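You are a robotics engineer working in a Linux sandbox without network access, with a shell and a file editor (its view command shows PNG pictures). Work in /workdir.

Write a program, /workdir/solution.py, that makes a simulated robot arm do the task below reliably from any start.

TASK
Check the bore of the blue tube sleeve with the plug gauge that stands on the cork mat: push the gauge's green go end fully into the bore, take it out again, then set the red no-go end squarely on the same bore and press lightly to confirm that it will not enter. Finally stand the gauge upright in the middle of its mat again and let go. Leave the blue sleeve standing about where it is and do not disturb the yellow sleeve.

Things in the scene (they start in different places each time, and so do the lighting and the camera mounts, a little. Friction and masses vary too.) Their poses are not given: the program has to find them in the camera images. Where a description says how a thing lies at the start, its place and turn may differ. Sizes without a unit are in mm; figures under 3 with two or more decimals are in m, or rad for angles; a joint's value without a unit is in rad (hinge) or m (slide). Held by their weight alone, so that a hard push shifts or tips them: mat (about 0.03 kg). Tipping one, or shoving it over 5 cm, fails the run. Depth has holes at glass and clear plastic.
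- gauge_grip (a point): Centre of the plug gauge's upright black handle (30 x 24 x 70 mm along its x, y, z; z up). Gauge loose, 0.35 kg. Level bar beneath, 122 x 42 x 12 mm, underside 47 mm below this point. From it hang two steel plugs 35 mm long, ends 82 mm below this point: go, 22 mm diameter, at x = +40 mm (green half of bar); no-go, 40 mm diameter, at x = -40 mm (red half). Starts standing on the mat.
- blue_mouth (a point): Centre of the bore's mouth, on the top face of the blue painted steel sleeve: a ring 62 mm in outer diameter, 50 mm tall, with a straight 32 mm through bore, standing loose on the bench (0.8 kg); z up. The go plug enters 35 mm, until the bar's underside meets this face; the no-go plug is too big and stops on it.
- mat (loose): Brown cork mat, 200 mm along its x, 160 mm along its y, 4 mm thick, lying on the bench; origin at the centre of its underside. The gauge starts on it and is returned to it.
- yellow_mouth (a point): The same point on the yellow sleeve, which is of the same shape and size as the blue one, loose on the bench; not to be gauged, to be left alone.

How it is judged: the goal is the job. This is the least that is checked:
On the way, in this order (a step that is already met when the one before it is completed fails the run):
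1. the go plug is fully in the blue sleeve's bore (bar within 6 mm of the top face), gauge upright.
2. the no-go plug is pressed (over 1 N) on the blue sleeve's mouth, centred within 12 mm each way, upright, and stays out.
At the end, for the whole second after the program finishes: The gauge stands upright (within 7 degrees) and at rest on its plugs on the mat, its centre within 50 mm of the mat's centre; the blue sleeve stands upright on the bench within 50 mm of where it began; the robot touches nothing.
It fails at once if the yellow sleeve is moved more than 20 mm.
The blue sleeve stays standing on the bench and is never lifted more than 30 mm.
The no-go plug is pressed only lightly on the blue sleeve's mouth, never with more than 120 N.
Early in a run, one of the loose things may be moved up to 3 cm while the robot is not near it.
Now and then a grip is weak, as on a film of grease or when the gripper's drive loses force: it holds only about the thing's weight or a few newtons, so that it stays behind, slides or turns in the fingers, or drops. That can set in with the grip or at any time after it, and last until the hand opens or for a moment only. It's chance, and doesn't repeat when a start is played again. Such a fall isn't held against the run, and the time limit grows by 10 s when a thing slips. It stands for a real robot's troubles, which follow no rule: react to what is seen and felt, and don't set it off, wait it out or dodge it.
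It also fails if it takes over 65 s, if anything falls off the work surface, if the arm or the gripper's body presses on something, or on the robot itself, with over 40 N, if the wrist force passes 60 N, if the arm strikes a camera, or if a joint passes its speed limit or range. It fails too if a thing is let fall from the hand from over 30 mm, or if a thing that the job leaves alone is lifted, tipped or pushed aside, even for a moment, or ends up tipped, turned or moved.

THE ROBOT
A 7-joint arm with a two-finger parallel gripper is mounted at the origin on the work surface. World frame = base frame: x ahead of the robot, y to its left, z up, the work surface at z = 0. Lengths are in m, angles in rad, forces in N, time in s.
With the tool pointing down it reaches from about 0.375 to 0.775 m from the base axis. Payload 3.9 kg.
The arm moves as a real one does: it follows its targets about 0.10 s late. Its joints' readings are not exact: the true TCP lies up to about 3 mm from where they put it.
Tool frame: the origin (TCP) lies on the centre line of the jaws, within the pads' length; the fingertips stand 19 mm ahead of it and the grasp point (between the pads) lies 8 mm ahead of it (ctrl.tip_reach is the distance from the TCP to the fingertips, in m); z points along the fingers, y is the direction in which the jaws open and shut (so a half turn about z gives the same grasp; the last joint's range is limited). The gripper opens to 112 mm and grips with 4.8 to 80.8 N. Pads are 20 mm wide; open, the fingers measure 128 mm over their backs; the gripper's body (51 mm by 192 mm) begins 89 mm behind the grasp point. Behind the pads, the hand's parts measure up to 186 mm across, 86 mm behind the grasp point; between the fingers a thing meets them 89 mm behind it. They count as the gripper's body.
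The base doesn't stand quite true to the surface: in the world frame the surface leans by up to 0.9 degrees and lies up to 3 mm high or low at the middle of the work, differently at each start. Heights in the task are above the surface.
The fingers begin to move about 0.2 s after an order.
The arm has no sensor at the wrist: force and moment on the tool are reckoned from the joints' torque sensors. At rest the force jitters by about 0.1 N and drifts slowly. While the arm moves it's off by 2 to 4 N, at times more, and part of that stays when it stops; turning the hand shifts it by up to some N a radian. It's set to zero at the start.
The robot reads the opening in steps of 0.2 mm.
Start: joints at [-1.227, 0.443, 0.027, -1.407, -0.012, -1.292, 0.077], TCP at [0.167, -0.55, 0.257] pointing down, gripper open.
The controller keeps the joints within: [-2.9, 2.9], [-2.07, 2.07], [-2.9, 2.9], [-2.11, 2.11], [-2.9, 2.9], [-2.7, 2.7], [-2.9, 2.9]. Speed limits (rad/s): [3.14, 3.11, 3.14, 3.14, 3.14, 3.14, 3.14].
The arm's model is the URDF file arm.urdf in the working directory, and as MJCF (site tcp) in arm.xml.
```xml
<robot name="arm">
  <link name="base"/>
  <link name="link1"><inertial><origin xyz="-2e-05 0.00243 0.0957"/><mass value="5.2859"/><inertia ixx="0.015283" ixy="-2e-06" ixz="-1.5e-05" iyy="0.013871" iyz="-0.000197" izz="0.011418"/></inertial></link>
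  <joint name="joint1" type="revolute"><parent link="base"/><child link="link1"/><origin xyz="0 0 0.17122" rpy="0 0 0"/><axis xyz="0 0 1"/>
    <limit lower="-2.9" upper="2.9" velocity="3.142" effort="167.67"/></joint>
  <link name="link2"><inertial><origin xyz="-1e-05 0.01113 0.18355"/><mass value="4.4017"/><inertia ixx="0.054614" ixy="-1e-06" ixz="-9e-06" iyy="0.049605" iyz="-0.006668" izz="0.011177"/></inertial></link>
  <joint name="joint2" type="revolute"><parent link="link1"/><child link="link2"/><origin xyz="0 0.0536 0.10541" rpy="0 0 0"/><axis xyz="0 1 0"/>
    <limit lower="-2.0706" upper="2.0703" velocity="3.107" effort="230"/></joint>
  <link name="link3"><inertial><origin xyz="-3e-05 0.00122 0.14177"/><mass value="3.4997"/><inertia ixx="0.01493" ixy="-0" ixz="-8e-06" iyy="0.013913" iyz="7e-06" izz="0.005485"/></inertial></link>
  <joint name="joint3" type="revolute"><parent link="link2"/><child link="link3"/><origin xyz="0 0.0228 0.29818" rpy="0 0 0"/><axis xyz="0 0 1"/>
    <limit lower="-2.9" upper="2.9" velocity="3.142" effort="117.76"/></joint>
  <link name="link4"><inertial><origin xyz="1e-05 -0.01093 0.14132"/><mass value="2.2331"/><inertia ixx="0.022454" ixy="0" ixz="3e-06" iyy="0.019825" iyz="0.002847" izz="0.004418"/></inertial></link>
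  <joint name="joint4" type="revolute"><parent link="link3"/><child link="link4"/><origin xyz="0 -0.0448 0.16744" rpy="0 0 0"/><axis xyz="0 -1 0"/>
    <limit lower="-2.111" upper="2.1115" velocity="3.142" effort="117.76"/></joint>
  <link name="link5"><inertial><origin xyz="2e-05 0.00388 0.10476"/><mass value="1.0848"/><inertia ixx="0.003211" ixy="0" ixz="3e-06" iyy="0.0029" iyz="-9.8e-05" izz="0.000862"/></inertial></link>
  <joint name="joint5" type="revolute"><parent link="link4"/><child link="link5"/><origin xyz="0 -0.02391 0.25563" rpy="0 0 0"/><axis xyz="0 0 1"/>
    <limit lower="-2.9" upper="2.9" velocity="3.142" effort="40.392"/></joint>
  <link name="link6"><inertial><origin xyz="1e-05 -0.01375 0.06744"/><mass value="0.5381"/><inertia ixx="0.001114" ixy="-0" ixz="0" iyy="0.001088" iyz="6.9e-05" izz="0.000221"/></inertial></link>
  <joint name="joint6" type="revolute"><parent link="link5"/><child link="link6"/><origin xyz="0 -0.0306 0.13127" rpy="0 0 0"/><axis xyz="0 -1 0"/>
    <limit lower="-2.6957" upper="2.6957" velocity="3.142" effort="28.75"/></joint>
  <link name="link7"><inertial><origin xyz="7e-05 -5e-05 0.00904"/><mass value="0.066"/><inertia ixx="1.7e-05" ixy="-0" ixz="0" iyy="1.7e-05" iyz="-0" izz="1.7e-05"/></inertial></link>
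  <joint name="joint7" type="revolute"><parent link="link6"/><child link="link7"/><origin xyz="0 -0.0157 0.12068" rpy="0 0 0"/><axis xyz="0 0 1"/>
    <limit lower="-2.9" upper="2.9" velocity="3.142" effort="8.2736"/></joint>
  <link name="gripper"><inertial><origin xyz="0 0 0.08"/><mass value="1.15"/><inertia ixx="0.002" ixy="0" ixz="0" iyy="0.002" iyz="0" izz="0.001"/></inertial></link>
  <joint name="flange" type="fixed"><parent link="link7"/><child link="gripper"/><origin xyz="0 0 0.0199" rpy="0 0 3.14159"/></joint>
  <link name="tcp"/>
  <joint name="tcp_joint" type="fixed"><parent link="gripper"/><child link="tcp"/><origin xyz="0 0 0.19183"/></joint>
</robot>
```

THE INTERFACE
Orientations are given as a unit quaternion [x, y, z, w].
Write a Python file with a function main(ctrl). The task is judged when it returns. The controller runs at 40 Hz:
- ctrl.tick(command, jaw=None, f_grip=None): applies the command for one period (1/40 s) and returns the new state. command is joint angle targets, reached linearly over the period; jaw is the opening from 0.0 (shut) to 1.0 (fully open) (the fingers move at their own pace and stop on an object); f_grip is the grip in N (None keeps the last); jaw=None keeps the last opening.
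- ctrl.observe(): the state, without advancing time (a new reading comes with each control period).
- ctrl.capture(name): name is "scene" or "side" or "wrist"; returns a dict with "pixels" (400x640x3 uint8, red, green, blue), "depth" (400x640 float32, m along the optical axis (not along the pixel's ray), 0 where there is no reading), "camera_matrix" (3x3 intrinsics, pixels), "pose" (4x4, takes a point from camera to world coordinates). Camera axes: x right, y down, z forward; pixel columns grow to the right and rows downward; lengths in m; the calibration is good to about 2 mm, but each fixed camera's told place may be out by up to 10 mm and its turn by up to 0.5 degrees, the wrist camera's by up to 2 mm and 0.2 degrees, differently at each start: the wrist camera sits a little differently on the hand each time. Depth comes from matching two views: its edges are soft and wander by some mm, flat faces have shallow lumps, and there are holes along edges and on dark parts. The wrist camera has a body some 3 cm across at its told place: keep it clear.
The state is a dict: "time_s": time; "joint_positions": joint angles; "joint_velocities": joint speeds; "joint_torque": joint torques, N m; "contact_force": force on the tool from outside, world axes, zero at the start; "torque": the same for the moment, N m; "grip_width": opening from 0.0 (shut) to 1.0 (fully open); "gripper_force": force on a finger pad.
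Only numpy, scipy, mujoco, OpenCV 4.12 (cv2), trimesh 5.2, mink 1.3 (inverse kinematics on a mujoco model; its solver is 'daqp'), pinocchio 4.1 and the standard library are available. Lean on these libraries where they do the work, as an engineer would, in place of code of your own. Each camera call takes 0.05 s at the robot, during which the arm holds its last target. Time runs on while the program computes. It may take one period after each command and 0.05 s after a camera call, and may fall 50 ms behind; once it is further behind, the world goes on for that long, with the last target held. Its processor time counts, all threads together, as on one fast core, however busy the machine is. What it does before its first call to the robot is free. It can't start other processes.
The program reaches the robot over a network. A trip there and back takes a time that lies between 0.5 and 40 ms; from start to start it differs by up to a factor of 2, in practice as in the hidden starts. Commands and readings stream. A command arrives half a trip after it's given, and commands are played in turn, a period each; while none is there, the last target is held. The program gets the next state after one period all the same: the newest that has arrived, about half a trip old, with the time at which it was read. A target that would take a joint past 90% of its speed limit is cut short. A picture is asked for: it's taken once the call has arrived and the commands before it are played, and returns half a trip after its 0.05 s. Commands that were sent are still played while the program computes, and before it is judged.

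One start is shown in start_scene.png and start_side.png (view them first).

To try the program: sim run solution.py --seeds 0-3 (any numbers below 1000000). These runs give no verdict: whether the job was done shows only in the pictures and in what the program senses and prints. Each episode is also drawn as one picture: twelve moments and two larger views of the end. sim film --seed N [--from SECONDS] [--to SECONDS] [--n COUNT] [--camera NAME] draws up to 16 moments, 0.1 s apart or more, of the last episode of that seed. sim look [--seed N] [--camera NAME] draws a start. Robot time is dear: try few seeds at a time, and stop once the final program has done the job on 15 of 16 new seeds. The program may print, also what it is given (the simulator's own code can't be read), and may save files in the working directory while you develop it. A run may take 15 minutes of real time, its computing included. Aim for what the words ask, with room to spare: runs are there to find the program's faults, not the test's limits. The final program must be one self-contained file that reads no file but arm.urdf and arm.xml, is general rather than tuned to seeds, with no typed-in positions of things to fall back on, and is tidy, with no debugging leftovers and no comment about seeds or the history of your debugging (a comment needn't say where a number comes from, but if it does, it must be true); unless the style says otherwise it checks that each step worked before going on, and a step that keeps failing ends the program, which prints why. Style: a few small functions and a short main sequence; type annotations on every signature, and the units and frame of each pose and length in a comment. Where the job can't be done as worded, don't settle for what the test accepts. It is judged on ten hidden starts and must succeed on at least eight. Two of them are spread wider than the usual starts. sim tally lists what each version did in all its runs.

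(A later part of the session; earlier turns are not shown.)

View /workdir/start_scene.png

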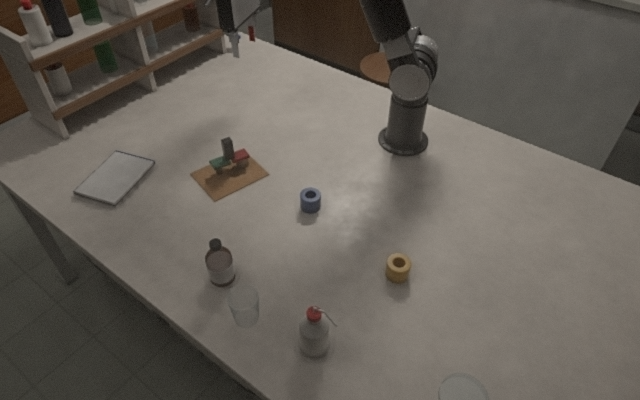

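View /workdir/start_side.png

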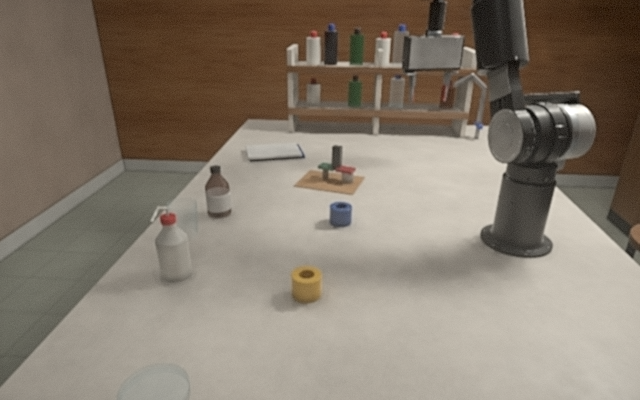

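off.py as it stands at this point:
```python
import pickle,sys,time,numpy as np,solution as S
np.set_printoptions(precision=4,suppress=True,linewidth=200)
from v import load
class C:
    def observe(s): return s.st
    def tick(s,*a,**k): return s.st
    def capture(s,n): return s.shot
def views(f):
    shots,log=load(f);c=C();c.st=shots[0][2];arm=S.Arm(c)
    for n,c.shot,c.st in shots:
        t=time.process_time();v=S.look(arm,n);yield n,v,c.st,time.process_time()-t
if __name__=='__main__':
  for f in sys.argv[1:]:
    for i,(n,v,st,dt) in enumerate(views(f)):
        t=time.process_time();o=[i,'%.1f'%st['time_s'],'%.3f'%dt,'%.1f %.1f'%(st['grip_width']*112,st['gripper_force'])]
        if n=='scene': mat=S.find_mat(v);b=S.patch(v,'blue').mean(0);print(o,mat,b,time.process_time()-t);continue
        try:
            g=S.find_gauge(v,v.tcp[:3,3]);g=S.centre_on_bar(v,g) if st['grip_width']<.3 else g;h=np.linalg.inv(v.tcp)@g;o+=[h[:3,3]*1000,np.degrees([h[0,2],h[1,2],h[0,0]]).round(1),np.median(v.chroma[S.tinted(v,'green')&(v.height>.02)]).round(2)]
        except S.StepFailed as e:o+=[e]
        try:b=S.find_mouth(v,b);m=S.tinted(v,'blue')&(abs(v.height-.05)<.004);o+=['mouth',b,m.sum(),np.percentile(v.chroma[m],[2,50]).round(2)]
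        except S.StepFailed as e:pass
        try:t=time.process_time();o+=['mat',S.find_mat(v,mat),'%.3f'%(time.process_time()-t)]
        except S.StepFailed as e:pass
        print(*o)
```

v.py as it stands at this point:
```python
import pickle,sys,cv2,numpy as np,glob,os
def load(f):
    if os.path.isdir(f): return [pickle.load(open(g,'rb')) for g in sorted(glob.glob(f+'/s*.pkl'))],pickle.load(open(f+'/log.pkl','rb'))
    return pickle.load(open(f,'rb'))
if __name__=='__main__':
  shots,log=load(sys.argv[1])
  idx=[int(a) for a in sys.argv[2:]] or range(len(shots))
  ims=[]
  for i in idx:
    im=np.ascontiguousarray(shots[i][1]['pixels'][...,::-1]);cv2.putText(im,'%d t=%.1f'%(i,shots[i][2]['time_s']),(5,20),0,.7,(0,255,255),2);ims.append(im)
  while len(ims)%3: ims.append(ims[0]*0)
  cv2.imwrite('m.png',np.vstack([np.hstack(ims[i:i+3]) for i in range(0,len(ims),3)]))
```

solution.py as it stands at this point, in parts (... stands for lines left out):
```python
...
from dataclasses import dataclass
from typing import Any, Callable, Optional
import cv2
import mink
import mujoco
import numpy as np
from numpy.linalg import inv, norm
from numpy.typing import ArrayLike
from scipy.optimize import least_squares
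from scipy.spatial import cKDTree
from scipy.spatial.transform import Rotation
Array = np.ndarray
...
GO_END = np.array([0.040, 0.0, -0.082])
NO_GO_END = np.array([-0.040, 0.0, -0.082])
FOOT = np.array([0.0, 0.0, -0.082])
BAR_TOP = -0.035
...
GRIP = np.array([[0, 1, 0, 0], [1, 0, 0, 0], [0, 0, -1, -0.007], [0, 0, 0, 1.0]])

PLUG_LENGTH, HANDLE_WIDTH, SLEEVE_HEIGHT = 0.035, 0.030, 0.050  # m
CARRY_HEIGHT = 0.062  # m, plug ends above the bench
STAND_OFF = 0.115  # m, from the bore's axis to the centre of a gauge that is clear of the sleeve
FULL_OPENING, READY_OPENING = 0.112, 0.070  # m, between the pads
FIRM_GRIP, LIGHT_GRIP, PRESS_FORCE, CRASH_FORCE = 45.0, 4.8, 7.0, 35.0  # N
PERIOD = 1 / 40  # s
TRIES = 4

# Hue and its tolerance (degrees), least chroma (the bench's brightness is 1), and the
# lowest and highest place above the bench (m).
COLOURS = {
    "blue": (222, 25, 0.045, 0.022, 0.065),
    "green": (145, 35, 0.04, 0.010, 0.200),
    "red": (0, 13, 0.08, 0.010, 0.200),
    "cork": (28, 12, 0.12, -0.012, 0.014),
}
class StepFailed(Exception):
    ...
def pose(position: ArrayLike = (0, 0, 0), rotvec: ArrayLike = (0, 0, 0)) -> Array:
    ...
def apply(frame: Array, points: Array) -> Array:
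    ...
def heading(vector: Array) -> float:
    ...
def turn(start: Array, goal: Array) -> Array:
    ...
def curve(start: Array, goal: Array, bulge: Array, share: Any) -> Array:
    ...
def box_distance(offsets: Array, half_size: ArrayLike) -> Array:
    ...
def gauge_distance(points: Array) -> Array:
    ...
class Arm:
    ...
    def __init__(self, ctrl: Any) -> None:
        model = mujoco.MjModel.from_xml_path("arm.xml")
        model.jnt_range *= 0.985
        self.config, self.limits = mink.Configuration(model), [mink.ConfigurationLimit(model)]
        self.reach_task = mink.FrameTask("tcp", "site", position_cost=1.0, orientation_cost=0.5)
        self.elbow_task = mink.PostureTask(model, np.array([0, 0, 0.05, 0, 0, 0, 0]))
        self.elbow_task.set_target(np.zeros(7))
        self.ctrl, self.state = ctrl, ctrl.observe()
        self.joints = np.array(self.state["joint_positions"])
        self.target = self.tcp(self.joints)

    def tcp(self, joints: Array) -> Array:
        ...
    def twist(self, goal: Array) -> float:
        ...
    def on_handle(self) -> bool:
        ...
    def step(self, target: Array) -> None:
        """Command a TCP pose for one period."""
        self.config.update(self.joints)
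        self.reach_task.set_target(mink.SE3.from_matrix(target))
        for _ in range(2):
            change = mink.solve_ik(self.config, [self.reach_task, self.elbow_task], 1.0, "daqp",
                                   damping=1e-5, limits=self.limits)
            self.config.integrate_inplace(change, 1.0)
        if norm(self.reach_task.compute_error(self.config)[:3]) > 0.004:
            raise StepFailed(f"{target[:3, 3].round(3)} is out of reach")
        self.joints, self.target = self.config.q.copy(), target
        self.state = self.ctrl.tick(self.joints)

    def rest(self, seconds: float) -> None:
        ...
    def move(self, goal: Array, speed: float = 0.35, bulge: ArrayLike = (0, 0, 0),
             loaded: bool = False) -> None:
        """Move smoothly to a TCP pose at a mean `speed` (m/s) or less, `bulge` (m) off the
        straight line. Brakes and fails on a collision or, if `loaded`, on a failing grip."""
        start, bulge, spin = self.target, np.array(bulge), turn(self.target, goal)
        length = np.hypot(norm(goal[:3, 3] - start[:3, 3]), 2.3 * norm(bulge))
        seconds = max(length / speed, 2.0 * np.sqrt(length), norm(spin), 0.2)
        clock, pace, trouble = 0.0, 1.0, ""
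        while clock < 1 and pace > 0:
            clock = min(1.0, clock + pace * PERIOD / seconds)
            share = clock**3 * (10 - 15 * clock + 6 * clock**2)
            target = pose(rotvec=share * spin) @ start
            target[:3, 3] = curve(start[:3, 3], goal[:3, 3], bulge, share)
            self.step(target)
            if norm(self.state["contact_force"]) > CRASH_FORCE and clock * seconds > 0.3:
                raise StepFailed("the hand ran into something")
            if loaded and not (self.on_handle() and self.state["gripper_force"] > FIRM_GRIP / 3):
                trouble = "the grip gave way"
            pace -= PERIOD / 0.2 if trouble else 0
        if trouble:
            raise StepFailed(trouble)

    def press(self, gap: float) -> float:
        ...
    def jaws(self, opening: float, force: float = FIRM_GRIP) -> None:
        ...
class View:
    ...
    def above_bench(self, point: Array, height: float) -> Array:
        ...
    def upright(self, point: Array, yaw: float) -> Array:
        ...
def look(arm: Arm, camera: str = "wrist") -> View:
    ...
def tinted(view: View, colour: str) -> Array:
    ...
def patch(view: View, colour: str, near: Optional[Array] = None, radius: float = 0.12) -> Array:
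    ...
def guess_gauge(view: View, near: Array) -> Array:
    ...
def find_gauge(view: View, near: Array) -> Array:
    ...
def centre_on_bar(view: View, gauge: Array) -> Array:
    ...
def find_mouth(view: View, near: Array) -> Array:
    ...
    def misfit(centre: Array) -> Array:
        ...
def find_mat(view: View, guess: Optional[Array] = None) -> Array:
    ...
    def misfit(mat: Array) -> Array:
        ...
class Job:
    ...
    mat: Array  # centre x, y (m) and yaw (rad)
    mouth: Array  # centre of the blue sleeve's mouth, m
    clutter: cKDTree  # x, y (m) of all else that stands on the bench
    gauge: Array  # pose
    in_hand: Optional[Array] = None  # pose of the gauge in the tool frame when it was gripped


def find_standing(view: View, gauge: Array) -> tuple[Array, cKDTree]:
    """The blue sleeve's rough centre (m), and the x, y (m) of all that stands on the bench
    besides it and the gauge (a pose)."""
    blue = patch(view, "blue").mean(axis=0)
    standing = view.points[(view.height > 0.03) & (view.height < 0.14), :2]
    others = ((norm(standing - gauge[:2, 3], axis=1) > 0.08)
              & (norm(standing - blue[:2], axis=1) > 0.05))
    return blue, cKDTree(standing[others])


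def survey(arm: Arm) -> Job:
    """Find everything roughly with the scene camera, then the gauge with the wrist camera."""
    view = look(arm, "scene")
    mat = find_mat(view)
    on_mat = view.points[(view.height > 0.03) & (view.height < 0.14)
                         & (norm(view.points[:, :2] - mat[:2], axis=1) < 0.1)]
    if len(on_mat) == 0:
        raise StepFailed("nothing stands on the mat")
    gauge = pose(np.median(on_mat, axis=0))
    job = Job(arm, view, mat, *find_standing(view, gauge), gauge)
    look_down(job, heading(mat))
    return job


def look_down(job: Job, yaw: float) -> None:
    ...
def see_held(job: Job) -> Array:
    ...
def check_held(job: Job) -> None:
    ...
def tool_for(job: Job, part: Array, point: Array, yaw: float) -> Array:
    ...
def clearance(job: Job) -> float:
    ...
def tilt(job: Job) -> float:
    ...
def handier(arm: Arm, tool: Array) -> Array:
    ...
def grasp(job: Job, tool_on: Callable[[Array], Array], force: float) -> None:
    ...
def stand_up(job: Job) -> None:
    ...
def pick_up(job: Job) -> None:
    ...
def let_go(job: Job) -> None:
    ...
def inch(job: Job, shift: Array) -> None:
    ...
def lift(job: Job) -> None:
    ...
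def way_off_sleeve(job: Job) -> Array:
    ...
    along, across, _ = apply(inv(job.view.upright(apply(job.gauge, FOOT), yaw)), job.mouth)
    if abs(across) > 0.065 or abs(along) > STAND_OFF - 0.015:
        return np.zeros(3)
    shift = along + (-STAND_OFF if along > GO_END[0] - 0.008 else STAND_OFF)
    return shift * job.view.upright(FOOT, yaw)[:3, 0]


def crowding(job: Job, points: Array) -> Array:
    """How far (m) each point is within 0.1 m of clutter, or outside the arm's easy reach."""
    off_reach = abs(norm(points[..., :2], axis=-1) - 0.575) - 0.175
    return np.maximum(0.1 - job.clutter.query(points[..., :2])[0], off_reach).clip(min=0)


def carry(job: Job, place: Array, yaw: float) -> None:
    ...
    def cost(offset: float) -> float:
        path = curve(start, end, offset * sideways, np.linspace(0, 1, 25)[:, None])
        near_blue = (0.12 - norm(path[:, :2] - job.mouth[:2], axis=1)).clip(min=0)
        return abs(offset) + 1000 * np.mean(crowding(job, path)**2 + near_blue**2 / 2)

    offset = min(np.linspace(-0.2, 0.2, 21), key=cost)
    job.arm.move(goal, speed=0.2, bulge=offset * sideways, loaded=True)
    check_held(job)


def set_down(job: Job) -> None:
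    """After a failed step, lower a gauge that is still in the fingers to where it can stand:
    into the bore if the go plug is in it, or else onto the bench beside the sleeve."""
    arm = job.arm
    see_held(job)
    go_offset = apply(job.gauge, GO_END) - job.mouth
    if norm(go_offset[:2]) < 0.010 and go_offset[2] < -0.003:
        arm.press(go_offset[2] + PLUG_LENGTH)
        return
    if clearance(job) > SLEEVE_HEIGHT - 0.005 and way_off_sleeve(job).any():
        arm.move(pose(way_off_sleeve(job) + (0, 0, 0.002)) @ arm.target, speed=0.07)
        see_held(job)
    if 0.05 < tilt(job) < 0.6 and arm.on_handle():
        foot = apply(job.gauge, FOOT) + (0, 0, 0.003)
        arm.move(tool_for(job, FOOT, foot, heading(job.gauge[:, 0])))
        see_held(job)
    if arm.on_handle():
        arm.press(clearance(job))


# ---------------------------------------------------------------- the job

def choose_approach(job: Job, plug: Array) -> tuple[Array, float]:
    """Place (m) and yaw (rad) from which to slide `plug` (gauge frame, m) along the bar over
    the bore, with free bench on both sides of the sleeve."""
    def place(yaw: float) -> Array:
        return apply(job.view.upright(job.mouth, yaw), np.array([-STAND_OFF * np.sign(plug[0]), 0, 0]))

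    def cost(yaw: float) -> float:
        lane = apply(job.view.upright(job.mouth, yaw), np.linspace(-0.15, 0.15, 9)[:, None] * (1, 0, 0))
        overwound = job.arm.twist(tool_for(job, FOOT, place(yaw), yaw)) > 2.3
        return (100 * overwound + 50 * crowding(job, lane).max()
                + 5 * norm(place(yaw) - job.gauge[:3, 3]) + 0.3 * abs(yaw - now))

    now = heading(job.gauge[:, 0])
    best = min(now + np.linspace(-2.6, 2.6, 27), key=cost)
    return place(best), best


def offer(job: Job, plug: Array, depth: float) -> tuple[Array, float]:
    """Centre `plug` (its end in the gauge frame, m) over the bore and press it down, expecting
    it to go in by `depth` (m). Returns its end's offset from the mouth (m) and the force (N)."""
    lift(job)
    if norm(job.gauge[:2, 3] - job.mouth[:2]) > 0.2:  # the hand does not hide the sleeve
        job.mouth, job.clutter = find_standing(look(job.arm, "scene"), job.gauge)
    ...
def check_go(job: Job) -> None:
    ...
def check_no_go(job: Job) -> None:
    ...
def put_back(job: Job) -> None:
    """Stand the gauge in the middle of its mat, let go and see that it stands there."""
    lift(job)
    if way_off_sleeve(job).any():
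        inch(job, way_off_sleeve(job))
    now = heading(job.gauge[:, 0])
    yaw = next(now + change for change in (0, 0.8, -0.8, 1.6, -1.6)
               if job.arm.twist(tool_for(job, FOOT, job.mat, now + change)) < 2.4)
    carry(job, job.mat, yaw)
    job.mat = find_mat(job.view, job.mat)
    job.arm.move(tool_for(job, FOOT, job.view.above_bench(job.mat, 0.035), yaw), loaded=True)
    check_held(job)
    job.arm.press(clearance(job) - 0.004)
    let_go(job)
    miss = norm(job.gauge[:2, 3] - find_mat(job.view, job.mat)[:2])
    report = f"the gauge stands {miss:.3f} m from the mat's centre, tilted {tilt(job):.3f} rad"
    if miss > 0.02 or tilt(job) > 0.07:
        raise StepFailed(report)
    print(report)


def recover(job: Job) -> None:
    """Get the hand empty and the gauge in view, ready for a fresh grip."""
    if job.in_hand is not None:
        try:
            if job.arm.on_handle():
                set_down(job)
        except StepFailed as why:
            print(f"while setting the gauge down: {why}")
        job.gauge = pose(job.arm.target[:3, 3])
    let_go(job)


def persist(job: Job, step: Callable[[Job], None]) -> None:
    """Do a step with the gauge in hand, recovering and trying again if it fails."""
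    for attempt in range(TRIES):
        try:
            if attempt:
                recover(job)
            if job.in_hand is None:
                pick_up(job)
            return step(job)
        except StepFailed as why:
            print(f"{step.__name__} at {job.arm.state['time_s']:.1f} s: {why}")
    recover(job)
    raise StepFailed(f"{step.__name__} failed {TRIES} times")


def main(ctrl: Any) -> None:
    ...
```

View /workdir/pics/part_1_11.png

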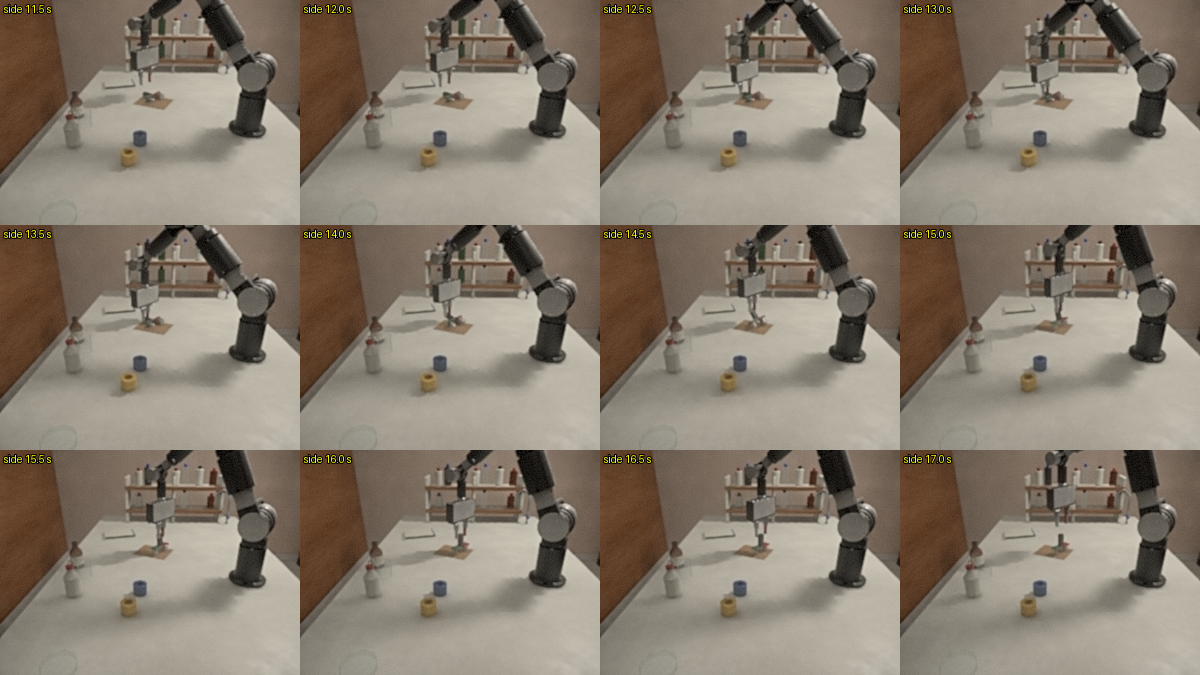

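```bash
cd /workdir; cat > reach.py <<'E'
import numpy as np,solution as S,mink
np.set_printoptions(precision=2,suppress=True)
class C:
    def observe(s): return dict(joint_positions=np.array([0,.44,0,-1.4,0,-1.29,0.]))
    def tick(s,*a,**k): return s.observe()
for w in (.05,.01,.003):
  for z in (.01,.075,.135,.25):
    o=[]
    for d in (-1,1):
        a=S.Arm(C());a.elbow_task.set_cost(np.array([0,0,w,0,0,0,0]));T0=a.target;T=S.pose((.55,0,z),(np.pi,0,0))
        for s in np.linspace(0,1,100): X=T.copy();X[:3,3]=T0[:3,3]*(1-s)+s*T[:3,3];a.step(X)
        try:
            while 1:
                T=S.pose((d*.001,0,0))@T;a.step(T)
                if np.linalg.norm(a.tcp(a.joints)[:3,3]-T[:3,3])>.001:break
        except S.StepFailed: pass
        o+=[round(T[0,3],3),a.joints]
    print(w,z,*o)
E
python reach.py
```

```text
0.05 0.01 0.428 [ 0.12  0.54 -0.04 -2.08  0.04 -0.52  0.05] 0.852 [ 0.05  1.49 -0.   -0.01  0.   -1.64  0.05]
0.05 0.075 0.414 [ 0.12  0.38 -0.04 -2.08  0.02 -0.68  0.07] 0.845 [ 0.05  1.4  -0.   -0.04  0.   -1.7   0.05]
0.05 0.135 0.391 [ 0.13  0.24 -0.03 -2.08  0.01 -0.83  0.09] 0.833 [ 0.05  1.3  -0.   -0.09  0.   -1.75  0.05]
0.05 0.25 0.311 [ 0.15 -0.09 -0.02 -2.08 -0.   -1.15  0.13] 0.798 [ 0.05  1.22  0.    0.04 -0.   -1.96  0.05]
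0.01 0.01 0.36 [ 0.63  0.75 -0.75 -2.08  0.86 -0.66 -0.71] 0.852 [ 0.05  1.49 -0.   -0.01  0.   -1.64  0.05]
0.01 0.075 0.352 [ 0.69  0.56 -0.76 -2.08  0.58 -0.73 -0.45] 0.845 [ 0.05  1.4  -0.   -0.04  0.   -1.7   0.05]
0.01 0.135 0.342 [ 0.69  0.33 -0.67 -2.08  0.28 -0.82 -0.15] 0.833 [ 0.05  1.31 -0.   -0.09  0.   -1.75  0.05]
0.01 0.25 0.282 [ 0.65 -0.11 -0.44 -2.08 -0.05 -1.17  0.24] 0.798 [ 0.05  1.22  0.    0.04 -0.   -1.96  0.05]
0.003 0.01 0.335 [ 0.83  1.29 -1.34 -2.08  1.43 -1.24 -1.19] 0.852 [ 0.04  1.49  0.01 -0.01 -0.01 -1.65  0.05]
0.003 0.075 0.319 [ 0.89  1.15 -1.43 -2.08  1.26 -1.26 -1.11] 0.845 [ 0.04  1.4   0.   -0.04 -0.   -1.7   0.05]
0.003 0.135 0.294 [ 0.97  1.03 -1.54 -2.08  1.1  -1.29 -1.03] 0.833 [ 0.05  1.31  0.   -0.09 -0.   -1.75  0.05]
0.003 0.25 0.266 [ 1.09 -0.15 -0.75 -2.08 -0.11 -1.18  0.38] 0.798 [ 0.05  1.22  0.02  0.04 -0.02 -1.96  0.05]
```

```bash
cd /workdir; python - <<'E'
s=open('solution.py').read()
def rep(a,b):
    global s
    assert s.count(a)==1,a
    s=s.replace(a,b)
def block(a,b,new):
    global s
    i=s.index(a);j=s.index(b);s=s[:i]+new+s[j:]
rep("np.array([0, 0, 0.05, 0, 0, 0, 0])","np.array([0, 0, 0.01, 0, 0, 0, 0])")
rep("PERIOD = 1 / 40  # s\n","PERIOD = 1 / 40  # s\nJOINT_SPEED = 2.4  # rad/s\n")
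rep('"""Command a TCP pose for one period."""','"""Command a TCP pose for one period, or for more if a joint would go too fast."""')
rep('''        self.joints, self.target = self.config.q.copy(), target
        self.state = self.ctrl.tick(self.joints)
''','''        periods = int(abs(self.config.q - self.joints).max() / (JOINT_SPEED * PERIOD)) + 1
        for joints in np.linspace(self.joints, self.config.q, periods + 1)[1:]:
            self.state = self.ctrl.tick(joints)
        self.joints, self.target = joints, target
''')
rep('''            if norm(self.state["contact_force"]) > CRASH_FORCE and clock * seconds > 0.3:
''','''            backing_off = self.state["contact_force"] @ (goal - start)[:3, 3] > 0
            if norm(self.state["contact_force"]) > CRASH_FORCE and not backing_off:
''')
block("def find_standing","def survey",'''def find_standing(view: View, gauge: Array) -> tuple[Array, cKDTree]:
    """The blue sleeve's rough centre (m), and the x, y (m) of all that stands on the bench
    besides it and the gauge (a pose). What is too tall to pass over is given a wider berth."""
    blue = patch(view, "blue").mean(axis=0)
    places = view.points[:, :2]
    others = ((view.height > 0.03) & (view.height < 0.14)
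              & (norm(places - gauge[:2, 3], axis=1) > 0.08) & (norm(places - blue[:2], axis=1) > 0.05))
    ring = 0.07 * np.c_[np.cos(np.arange(8) * np.pi / 4), np.sin(np.arange(8) * np.pi / 4)]
    berths = places[others & (view.height > 0.07)][::5, None] + ring
    return blue, cKDTree(np.r_[places[others], berths.reshape(-1, 2)])


''')
block("def crowding","def carry",'''def shortfall_cost(shortfall: Array) -> Array:
    """Cost of falling short of a wanted distance (m): slight for 2 cm, steep beyond 4 cm."""
    return (shortfall.clip(min=0) / 0.035)**4


def clutter_cost(job: Job, points: Array) -> Array:
    """Cost of bringing the gauge to each point (m) for being near other things."""
    return shortfall_cost(0.1 - job.clutter.query(points[:, :2])[0])


def reach_cost(points: Array) -> Array:
    """Cost of bringing the TCP to each point (m) for being near or past the ends of its reach."""
    excess = abs(norm(points[:, :2], axis=1) - 0.585) - 0.145
    return shortfall_cost(excess) + 1000 * (excess > 0.06)


def lane_cost(job: Job, place: Array, other_end: Array) -> float:
    """Cost of sliding the gauge between `place` and the sleeve and of the trip between `place`
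    and `other_end` (all m)."""
    outward = (place - job.mouth) / STAND_OFF
    swept = job.mouth + np.linspace(-0.09, STAND_OFF + 0.04, 9)[:, None] * outward
    reached = job.mouth + np.linspace(-GO_END[0], STAND_OFF, 5)[:, None] * outward
    return clutter_cost(job, swept).max() + reach_cost(reached).max() + 8 * norm((place - other_end)[:2])


def stand_off(job: Job, yaw: float, side: float) -> Array:
    """Place (m) clear of the sleeve, along the direction `yaw` (rad) to its `side` (+1 or -1)."""
    return apply(job.view.upright(job.mouth, yaw), np.array([side * STAND_OFF, 0, 0]))


''')
rep('''        near_blue = (0.12 - norm(path[:, :2] - job.mouth[:2], axis=1)).clip(min=0)
        return abs(offset) + 1000 * np.mean(crowding(job, path)**2 + near_blue**2 / 2)
''','''        near_blue = shortfall_cost(0.12 - norm(path[:, :2] - job.mouth[:2], axis=1))
        return abs(offset) + np.mean(clutter_cost(job, path) + reach_cost(path) + near_blue)
''')
block("def set_down","# ---------------------------------------------------------------- the job",'''def above_rest(job: Job) -> float:
    """Bring a gauge that is still in the fingers over a place where it can stand, and return the
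    gap (m) below it: the bore if the go plug is in it, or else the bench beside the sleeve."""
    arm = job.arm
    see_held(job)
    go_offset = apply(job.gauge, GO_END) - job.mouth
    if norm(go_offset[:2]) < 0.010 and go_offset[2] < -0.003:
        return go_offset[2] + PLUG_LENGTH
    if clearance(job) > SLEEVE_HEIGHT - 0.008 and way_off_sleeve(job).any():
        arm.move(pose((0, 0, 0.003)) @ arm.target)
        arm.move(pose(way_off_sleeve(job)) @ arm.target, speed=0.07)
        see_held(job)
    if 0.05 < tilt(job) < 0.6 and arm.on_handle():
        foot = apply(job.gauge, FOOT) + (0, 0, 0.003)
        arm.move(tool_for(job, FOOT, foot, heading(job.gauge[:, 0])))
        see_held(job)
    return clearance(job)


def recover(job: Job) -> None:
    """After a failed step, set the gauge down if it is still held, let go and find it again."""
    arm = job.arm
    if job.in_hand is not None:
        try:
            gap = above_rest(job) if arm.on_handle() else 0.0
        except StepFailed as why:
            print(f"setting the gauge down by feel: {why}")
            gap = CARRY_HEIGHT + 0.02
        if arm.on_handle():
            arm.press(gap)
        job.gauge = pose(arm.target[:3, 3])
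    let_go(job)


''')
i=s.rindex("def recover");j=s.index("def persist");s=s[:i]+s[j:]
block("def choose_approach","def offer",'''def choose_approach(job: Job, plug: Array) -> tuple[Array, float]:
    """Place (m) and yaw (rad) from which to slide the gauge along its bar, `plug` (gauge frame,
    m) leading, over the bore."""
    now, side = heading(job.gauge[:, 0]), -np.sign(plug[0])

    def cost(yaw: float) -> float:
        place = stand_off(job, yaw, side)
        overwound = job.arm.twist(tool_for(job, FOOT, place, yaw)) > 2.3
        return lane_cost(job, place, job.gauge[:3, 3]) + 0.3 * abs(yaw - now) + 2000 * overwound

    best = min(now + np.linspace(-2.6, 2.6, 27), key=cost)
    return stand_off(job, best, side), best


''')
rep('''    if way_off_sleeve(job).any():
        inch(job, way_off_sleeve(job))
    now = heading(job.gauge[:, 0])
''','''    now = heading(job.gauge[:, 0])
    if way_off_sleeve(job).any():
        place = min((stand_off(job, now, side) for side in (-1, 1)),
                    key=lambda place: lane_cost(job, place, job.mat))
        inch(job, job.view.above_bench(place, CARRY_HEIGHT) - apply(job.gauge, FOOT))
''')
open('solution.py','w').write(s)
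E
sed -i "s/'set_down'/'above_rest'/" dev.py
echo '{"fn":"press","n":1,"delay":1.0}' > inj.json; sim run dev.py --seeds 12; echo '{"fn":"press","n":2,"delay":0.3}' > inj.json; sim run dev.py --seeds 14;  echo '{"fn":"find_mouth","n":2,"delay":0.25}' > inj.json; sim run dev.py --seeds 15
```

```text
seed 12: ran (35.86 s, 2.58 s of it while the program computed)
  peaks (forces smoothed over 0.04 s; joint_speed as a share of its limit): {'wrist_N': 13.75, 'joint_speed': 0.39}
  printed:
       > pick_up 1.9 [ 0.426 -0.245  0.088] tilt 0.00
    ** loosened at 11.45
    the go plug went in 0.0342 m with 10 N
    check_no_go at 12.8 s: the gauge slid 0.032 m and turned 0.05 rad in the hand
       > above_rest 13.0 [0.483 0.155 0.097] tilt 0.05
       > let_go 14.2 [0.483 0.154 0.118] tilt 0.01
       > pick_up 16.4 [0.492 0.15  0.093] tilt 0.23
    the no-go plug stopped 0.0001 m above the mouth with 13 N
       > let_go 32.2 [ 0.416 -0.262  0.119] tilt 0.00
    the gauge stands 0.001 m from the mat's centre, tilted 0.004 rad
    done: the go plug enters the blue sleeve's bore and the no-go plug does not
    data/r_2178782
seed 12 drawn, picture: /workdir/pics/film_12_12.png
1 run
seed 14: ran (43.23 s, 3.72 s of it while the program computed)
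  peaks (forces smoothed over 0.04 s; joint_speed as a share of its limit): {'wrist_N': 10.68, 'joint_speed': 0.44}
  printed:
       > pick_up 2.1 [ 0.495 -0.17   0.084] tilt 0.00
    the go plug went in 0.0345 m with 8 N
    ** loosened at 16.43
    check_no_go at 18.1 s: the no-go plug stopped 0.0002 m above the mouth with 5 N, which is not a square press on it
       > above_rest 18.4 [0.595 0.131 0.129] tilt 0.02
       > let_go 21.3 [0.544 0.194 0.114] tilt 0.00
       > pick_up 23.5 [0.544 0.196 0.079] tilt 0.01
    the no-go plug stopped 0.0002 m above the mouth with 12 N
       > let_go 39.5 [ 0.477 -0.163  0.116] tilt 0.00
    the gauge stands 0.002 m from the mat's centre, tilted 0.003 rad
    done: the go plug enters the blue sleeve's bore and the no-go plug does not
    data/r_2183354
seed 14 drawn, picture: /workdir/pics/film_13_14.png
1 run
seed 15: ran (36.78 s, 2.92 s of it while the program computed)
  peaks (forces smoothed over 0.04 s; joint_speed as a share of its limit): {'wrist_N': 11.47, 'joint_speed': 0.53}
  printed:
       > pick_up 1.9 [ 0.506 -0.239  0.081] tilt 0.00
    ** loosened at 9.32
    check_go at 9.6 s: the gauge slid 0.017 m and turned 0.02 rad in the hand
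       > above_rest 9.8 [ 0.463 -0.032  0.125] tilt 0.01
       > let_go 10.9 [ 0.463 -0.035  0.13 ] tilt 0.02
       > pick_up 13.0 [ 0.464 -0.041  0.09 ] tilt 0.23
    the go plug went in 0.0348 m with 15 N
    the no-go plug stopped -0.0000 m above the mouth with 14 N
       > let_go 33.1 [ 0.479 -0.223  0.112] tilt 0.00
    the gauge stands 0.001 m from the mat's centre, tilted 0.003 rad
    done: the go plug enters the blue sleeve's bore and the no-go plug does not
    data/r_2187816
seed 15 drawn, picture: /workdir/pics/film_14_15.png
1 run
```

```bash
cd /workdir; for d in r_2178782 r_2183354 r_2187816; do OMP_NUM_THREADS=1 python off.py data/$d | grep -o '^[0-9]* [0-9.]* \|mouth \[[^]]*\] [0-9]*' | tr '\n' ' ' | sed 's/\] \([0-9]*\) /] \1\n/g' | awk 'NR<3||NR%4==0'; echo; done; python v.py data/r_2178782 9 10 11 12 13 14 15 16 17
```

View /workdir/m.png

View /workdir/pics/film_13_14.png

```text
1 1.8  2 2.7  3 4.9  4 5.6  5 6.3  7 8.9  mouth [0.4503 0.1761 0.0503] 3144
8 9.6  mouth [0.4501 0.1753 0.0501] 2007
10 12.3  mouth [0.4502 0.1797 0.0497] 726
14 17.3  mouth [0.4547 0.1742 0.0504] 313
18 21.2  mouth [0.446  0.1784 0.0491] 1070
22 24.9  mouth [0.446  0.1784 0.0492] 1103
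26 29.4  27 30.1  28 34.4  

1 2.0  mouth [0.5841 0.0854 0.0485] 1721
2 2.9  mouth [0.5857 0.0844 0.0487] 1211
7 8.0  mouth [0.585  0.0837 0.0487] 2821
11 12.8  mouth [0.5853 0.0828 0.0484] 1132
15 15.5  mouth [0.5863 0.0843 0.0479] 1003
19 20.2  mouth [0.5842 0.0839 0.0475] 3472
23 26.9  mouth [0.5845 0.0839 0.0476] 3933
27 29.7  mouth [0.5851 0.0842 0.0479] 1135
31 33.2  mouth [0.5849 0.0839 0.0479] 1129
35 36.8  36 37.5  37 41.7  

1 1.8  2 2.8  3 5.0  4 5.6  5 6.3  7 8.3  mouth [0.4502 0.0072 0.0483] 2768
8 9.0  mouth [0.4498 0.0061 0.0482] 1701
10 10.0  mouth [0.4522 0.0073 0.0479] 521
14 16.4  mouth [0.4465 0.0124 0.0489] 994
18 20.9  mouth [0.4482 0.017  0.0481] 964
22 23.5  mouth [0.4446 0.0137 0.0476] 1019
26 27.1  mouth [0.4451 0.014  0.0476] 1046
30 30.3  mouth [0.4458 0.0139 0.0486] 1513
```

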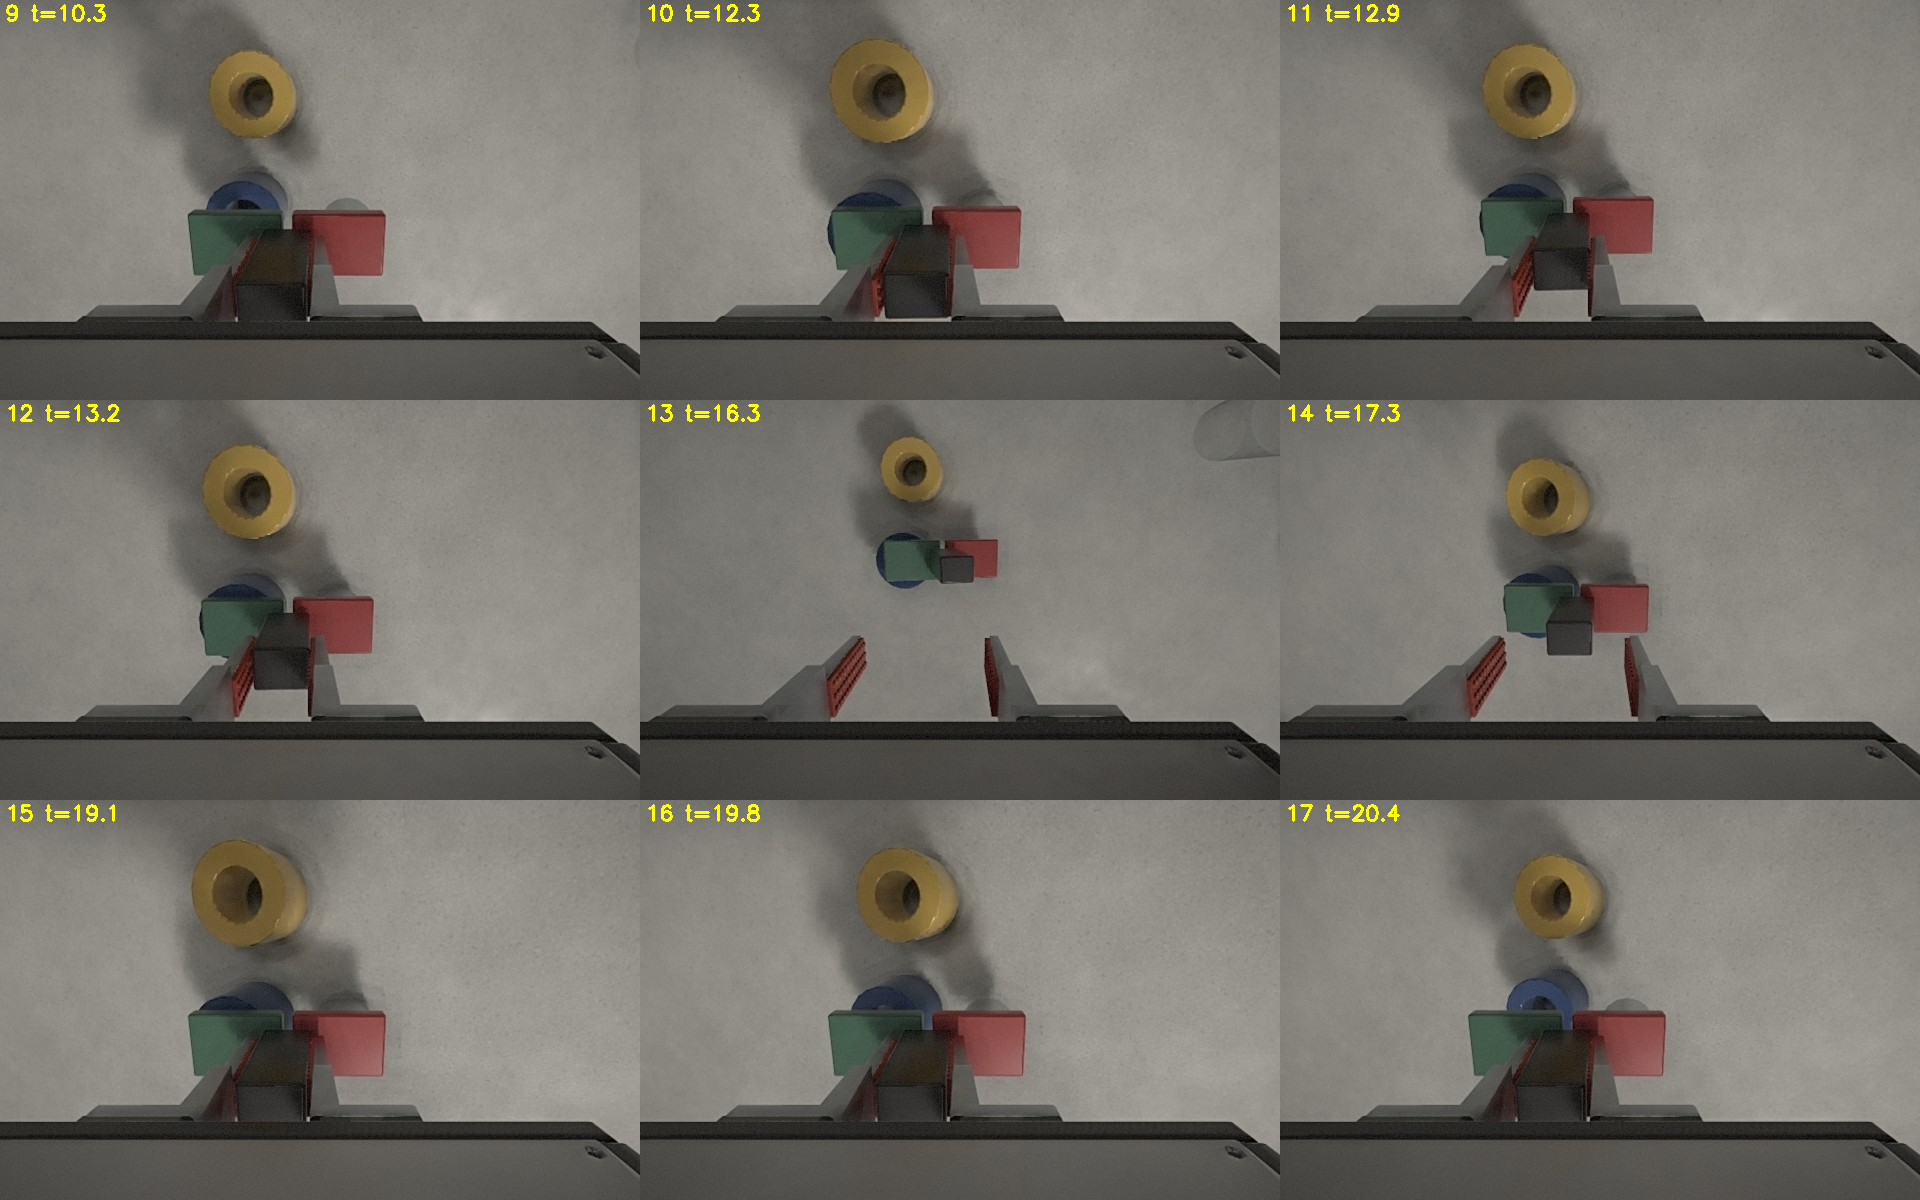

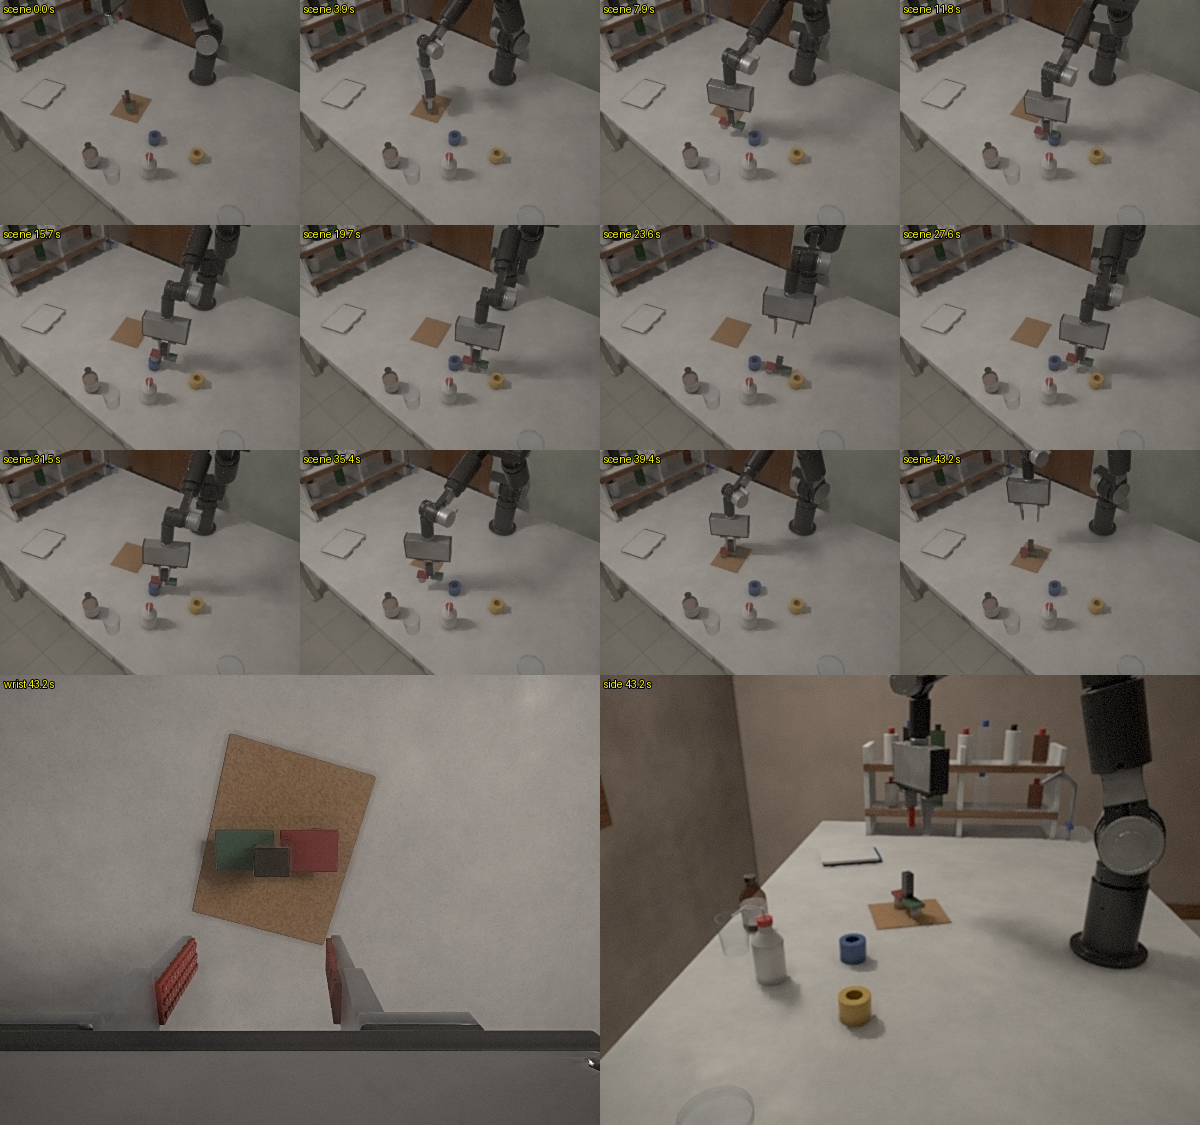

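```bash
cd /workdir; sed -i 's/swept = job.mouth + np.linspace(-0.09, STAND_OFF + 0.04, 9)\[:, None\] \* outward/swept = job.mouth + np.linspace(-1, 1, 11)[:, None] * (STAND_OFF + GO_END[0]) * outward/' solution.py
echo '{"fn":"press","n":2,"delay":0.0,"gap":50,"honest":1}' > inj.json; sim run dev.py --seeds 16; echo '{"fn":"carry","n":2,"delay":1.2,"gap":33,"dur":0.25,"honest":1}' > inj.json; sim run dev.py --seeds 17;  echo '{"fn":"find_mouth","n":5,"delay":0.15}' > inj.json; sim run dev.py --seeds 18
```

```text
seed 16: stopped at 23.59 s: the force at the wrist passed 60 N (23.59 s, 1.64 s of it while the program computed)
  peaks (forces smoothed over 0.04 s; joint_speed as a share of its limit): {'wrist_N': 78.98, 'joint_speed': 0.67}
  printed:
       > pick_up 2.1 [ 0.433 -0.104  0.089] tilt 0.00
    the go plug went in 0.0348 m with 14 N
    ** loosened at 17.57
    check_no_go at 19.5 s: the no-go plug stopped 0.0041 m above the mouth with 3 N, which is not a square press on it
       > let_go 19.7 [0.575 0.206 0.122] tilt 0.01
       > pick_up 21.7 [0.53  0.292 0.022] tilt 1.56
       > stand_up 21.7 [0.53  0.292 0.022] tilt 1.56
    check_no_go at 23.6 s: the hand ran into something
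       > let_go 23.6 [0.533 0.291 0.023] tilt 1.55
    data/r_2193748
seed 16 drawn, picture: /workdir/pics/film_15_16.png
1 run
seed 17: ran (36.78 s, 3.06 s of it while the program computed)
  peaks (forces smoothed over 0.04 s; joint_speed as a share of its limit): {'wrist_N': 16.7, 'joint_speed': 0.71}
  printed:
       > pick_up 2.0 [ 0.497 -0.226  0.085] tilt 0.00
    the go plug went in 0.0348 m with 11 N
    the no-go plug stopped 0.0001 m above the mouth with 14 N
    ** loosened at 22.50
    put_back at 22.8 s: the grip gave way
       > above_rest 22.8 [ 0.511 -0.222  0.143] tilt 0.00
       > let_go 23.4 [ 0.495 -0.225  0.109] tilt 0.01
       > pick_up 25.6 [ 0.496 -0.225  0.085] tilt 0.00
       > let_go 33.1 [ 0.493 -0.226  0.115] tilt 0.00
    the gauge stands 0.002 m from the mat's centre, tilted 0.001 rad
    done: the go plug enters the blue sleeve's bore and the no-go plug does not
    data/r_2196862
seed 17 drawn, picture: /workdir/pics/film_16_17.png
1 run
seed 18: ran (37.11 s, 2.78 s of it while the program computed)
  peaks (forces smoothed over 0.04 s; joint_speed as a share of its limit): {'wrist_N': 17.45, 'joint_speed': 0.58}
  printed:
       > pick_up 2.1 [ 0.598 -0.244  0.086] tilt 0.00
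    the go plug went in 0.0344 m with 12 N
    ** loosened at 14.01
    check_no_go at 14.4 s: the gauge slid 0.014 m and turned 0.02 rad in the hand
       > above_rest 14.6 [ 0.576 -0.046  0.133] tilt 0.02
       > let_go 17.4 [0.545 0.023 0.135] tilt 0.01
       > pick_up 19.5 [ 0.549 -0.001  0.082] tilt 0.00
    the no-go plug stopped 0.0004 m above the mouth with 11 N
       > let_go 33.4 [ 0.594 -0.243  0.118] tilt 0.00
    the gauge stands 0.001 m from the mat's centre, tilted 0.010 rad
    done: the go plug enters the blue sleeve's bore and the no-go plug does not
    data/r_2200207
seed 18 drawn, picture: /workdir/pics/film_17_18.png
1 run
```

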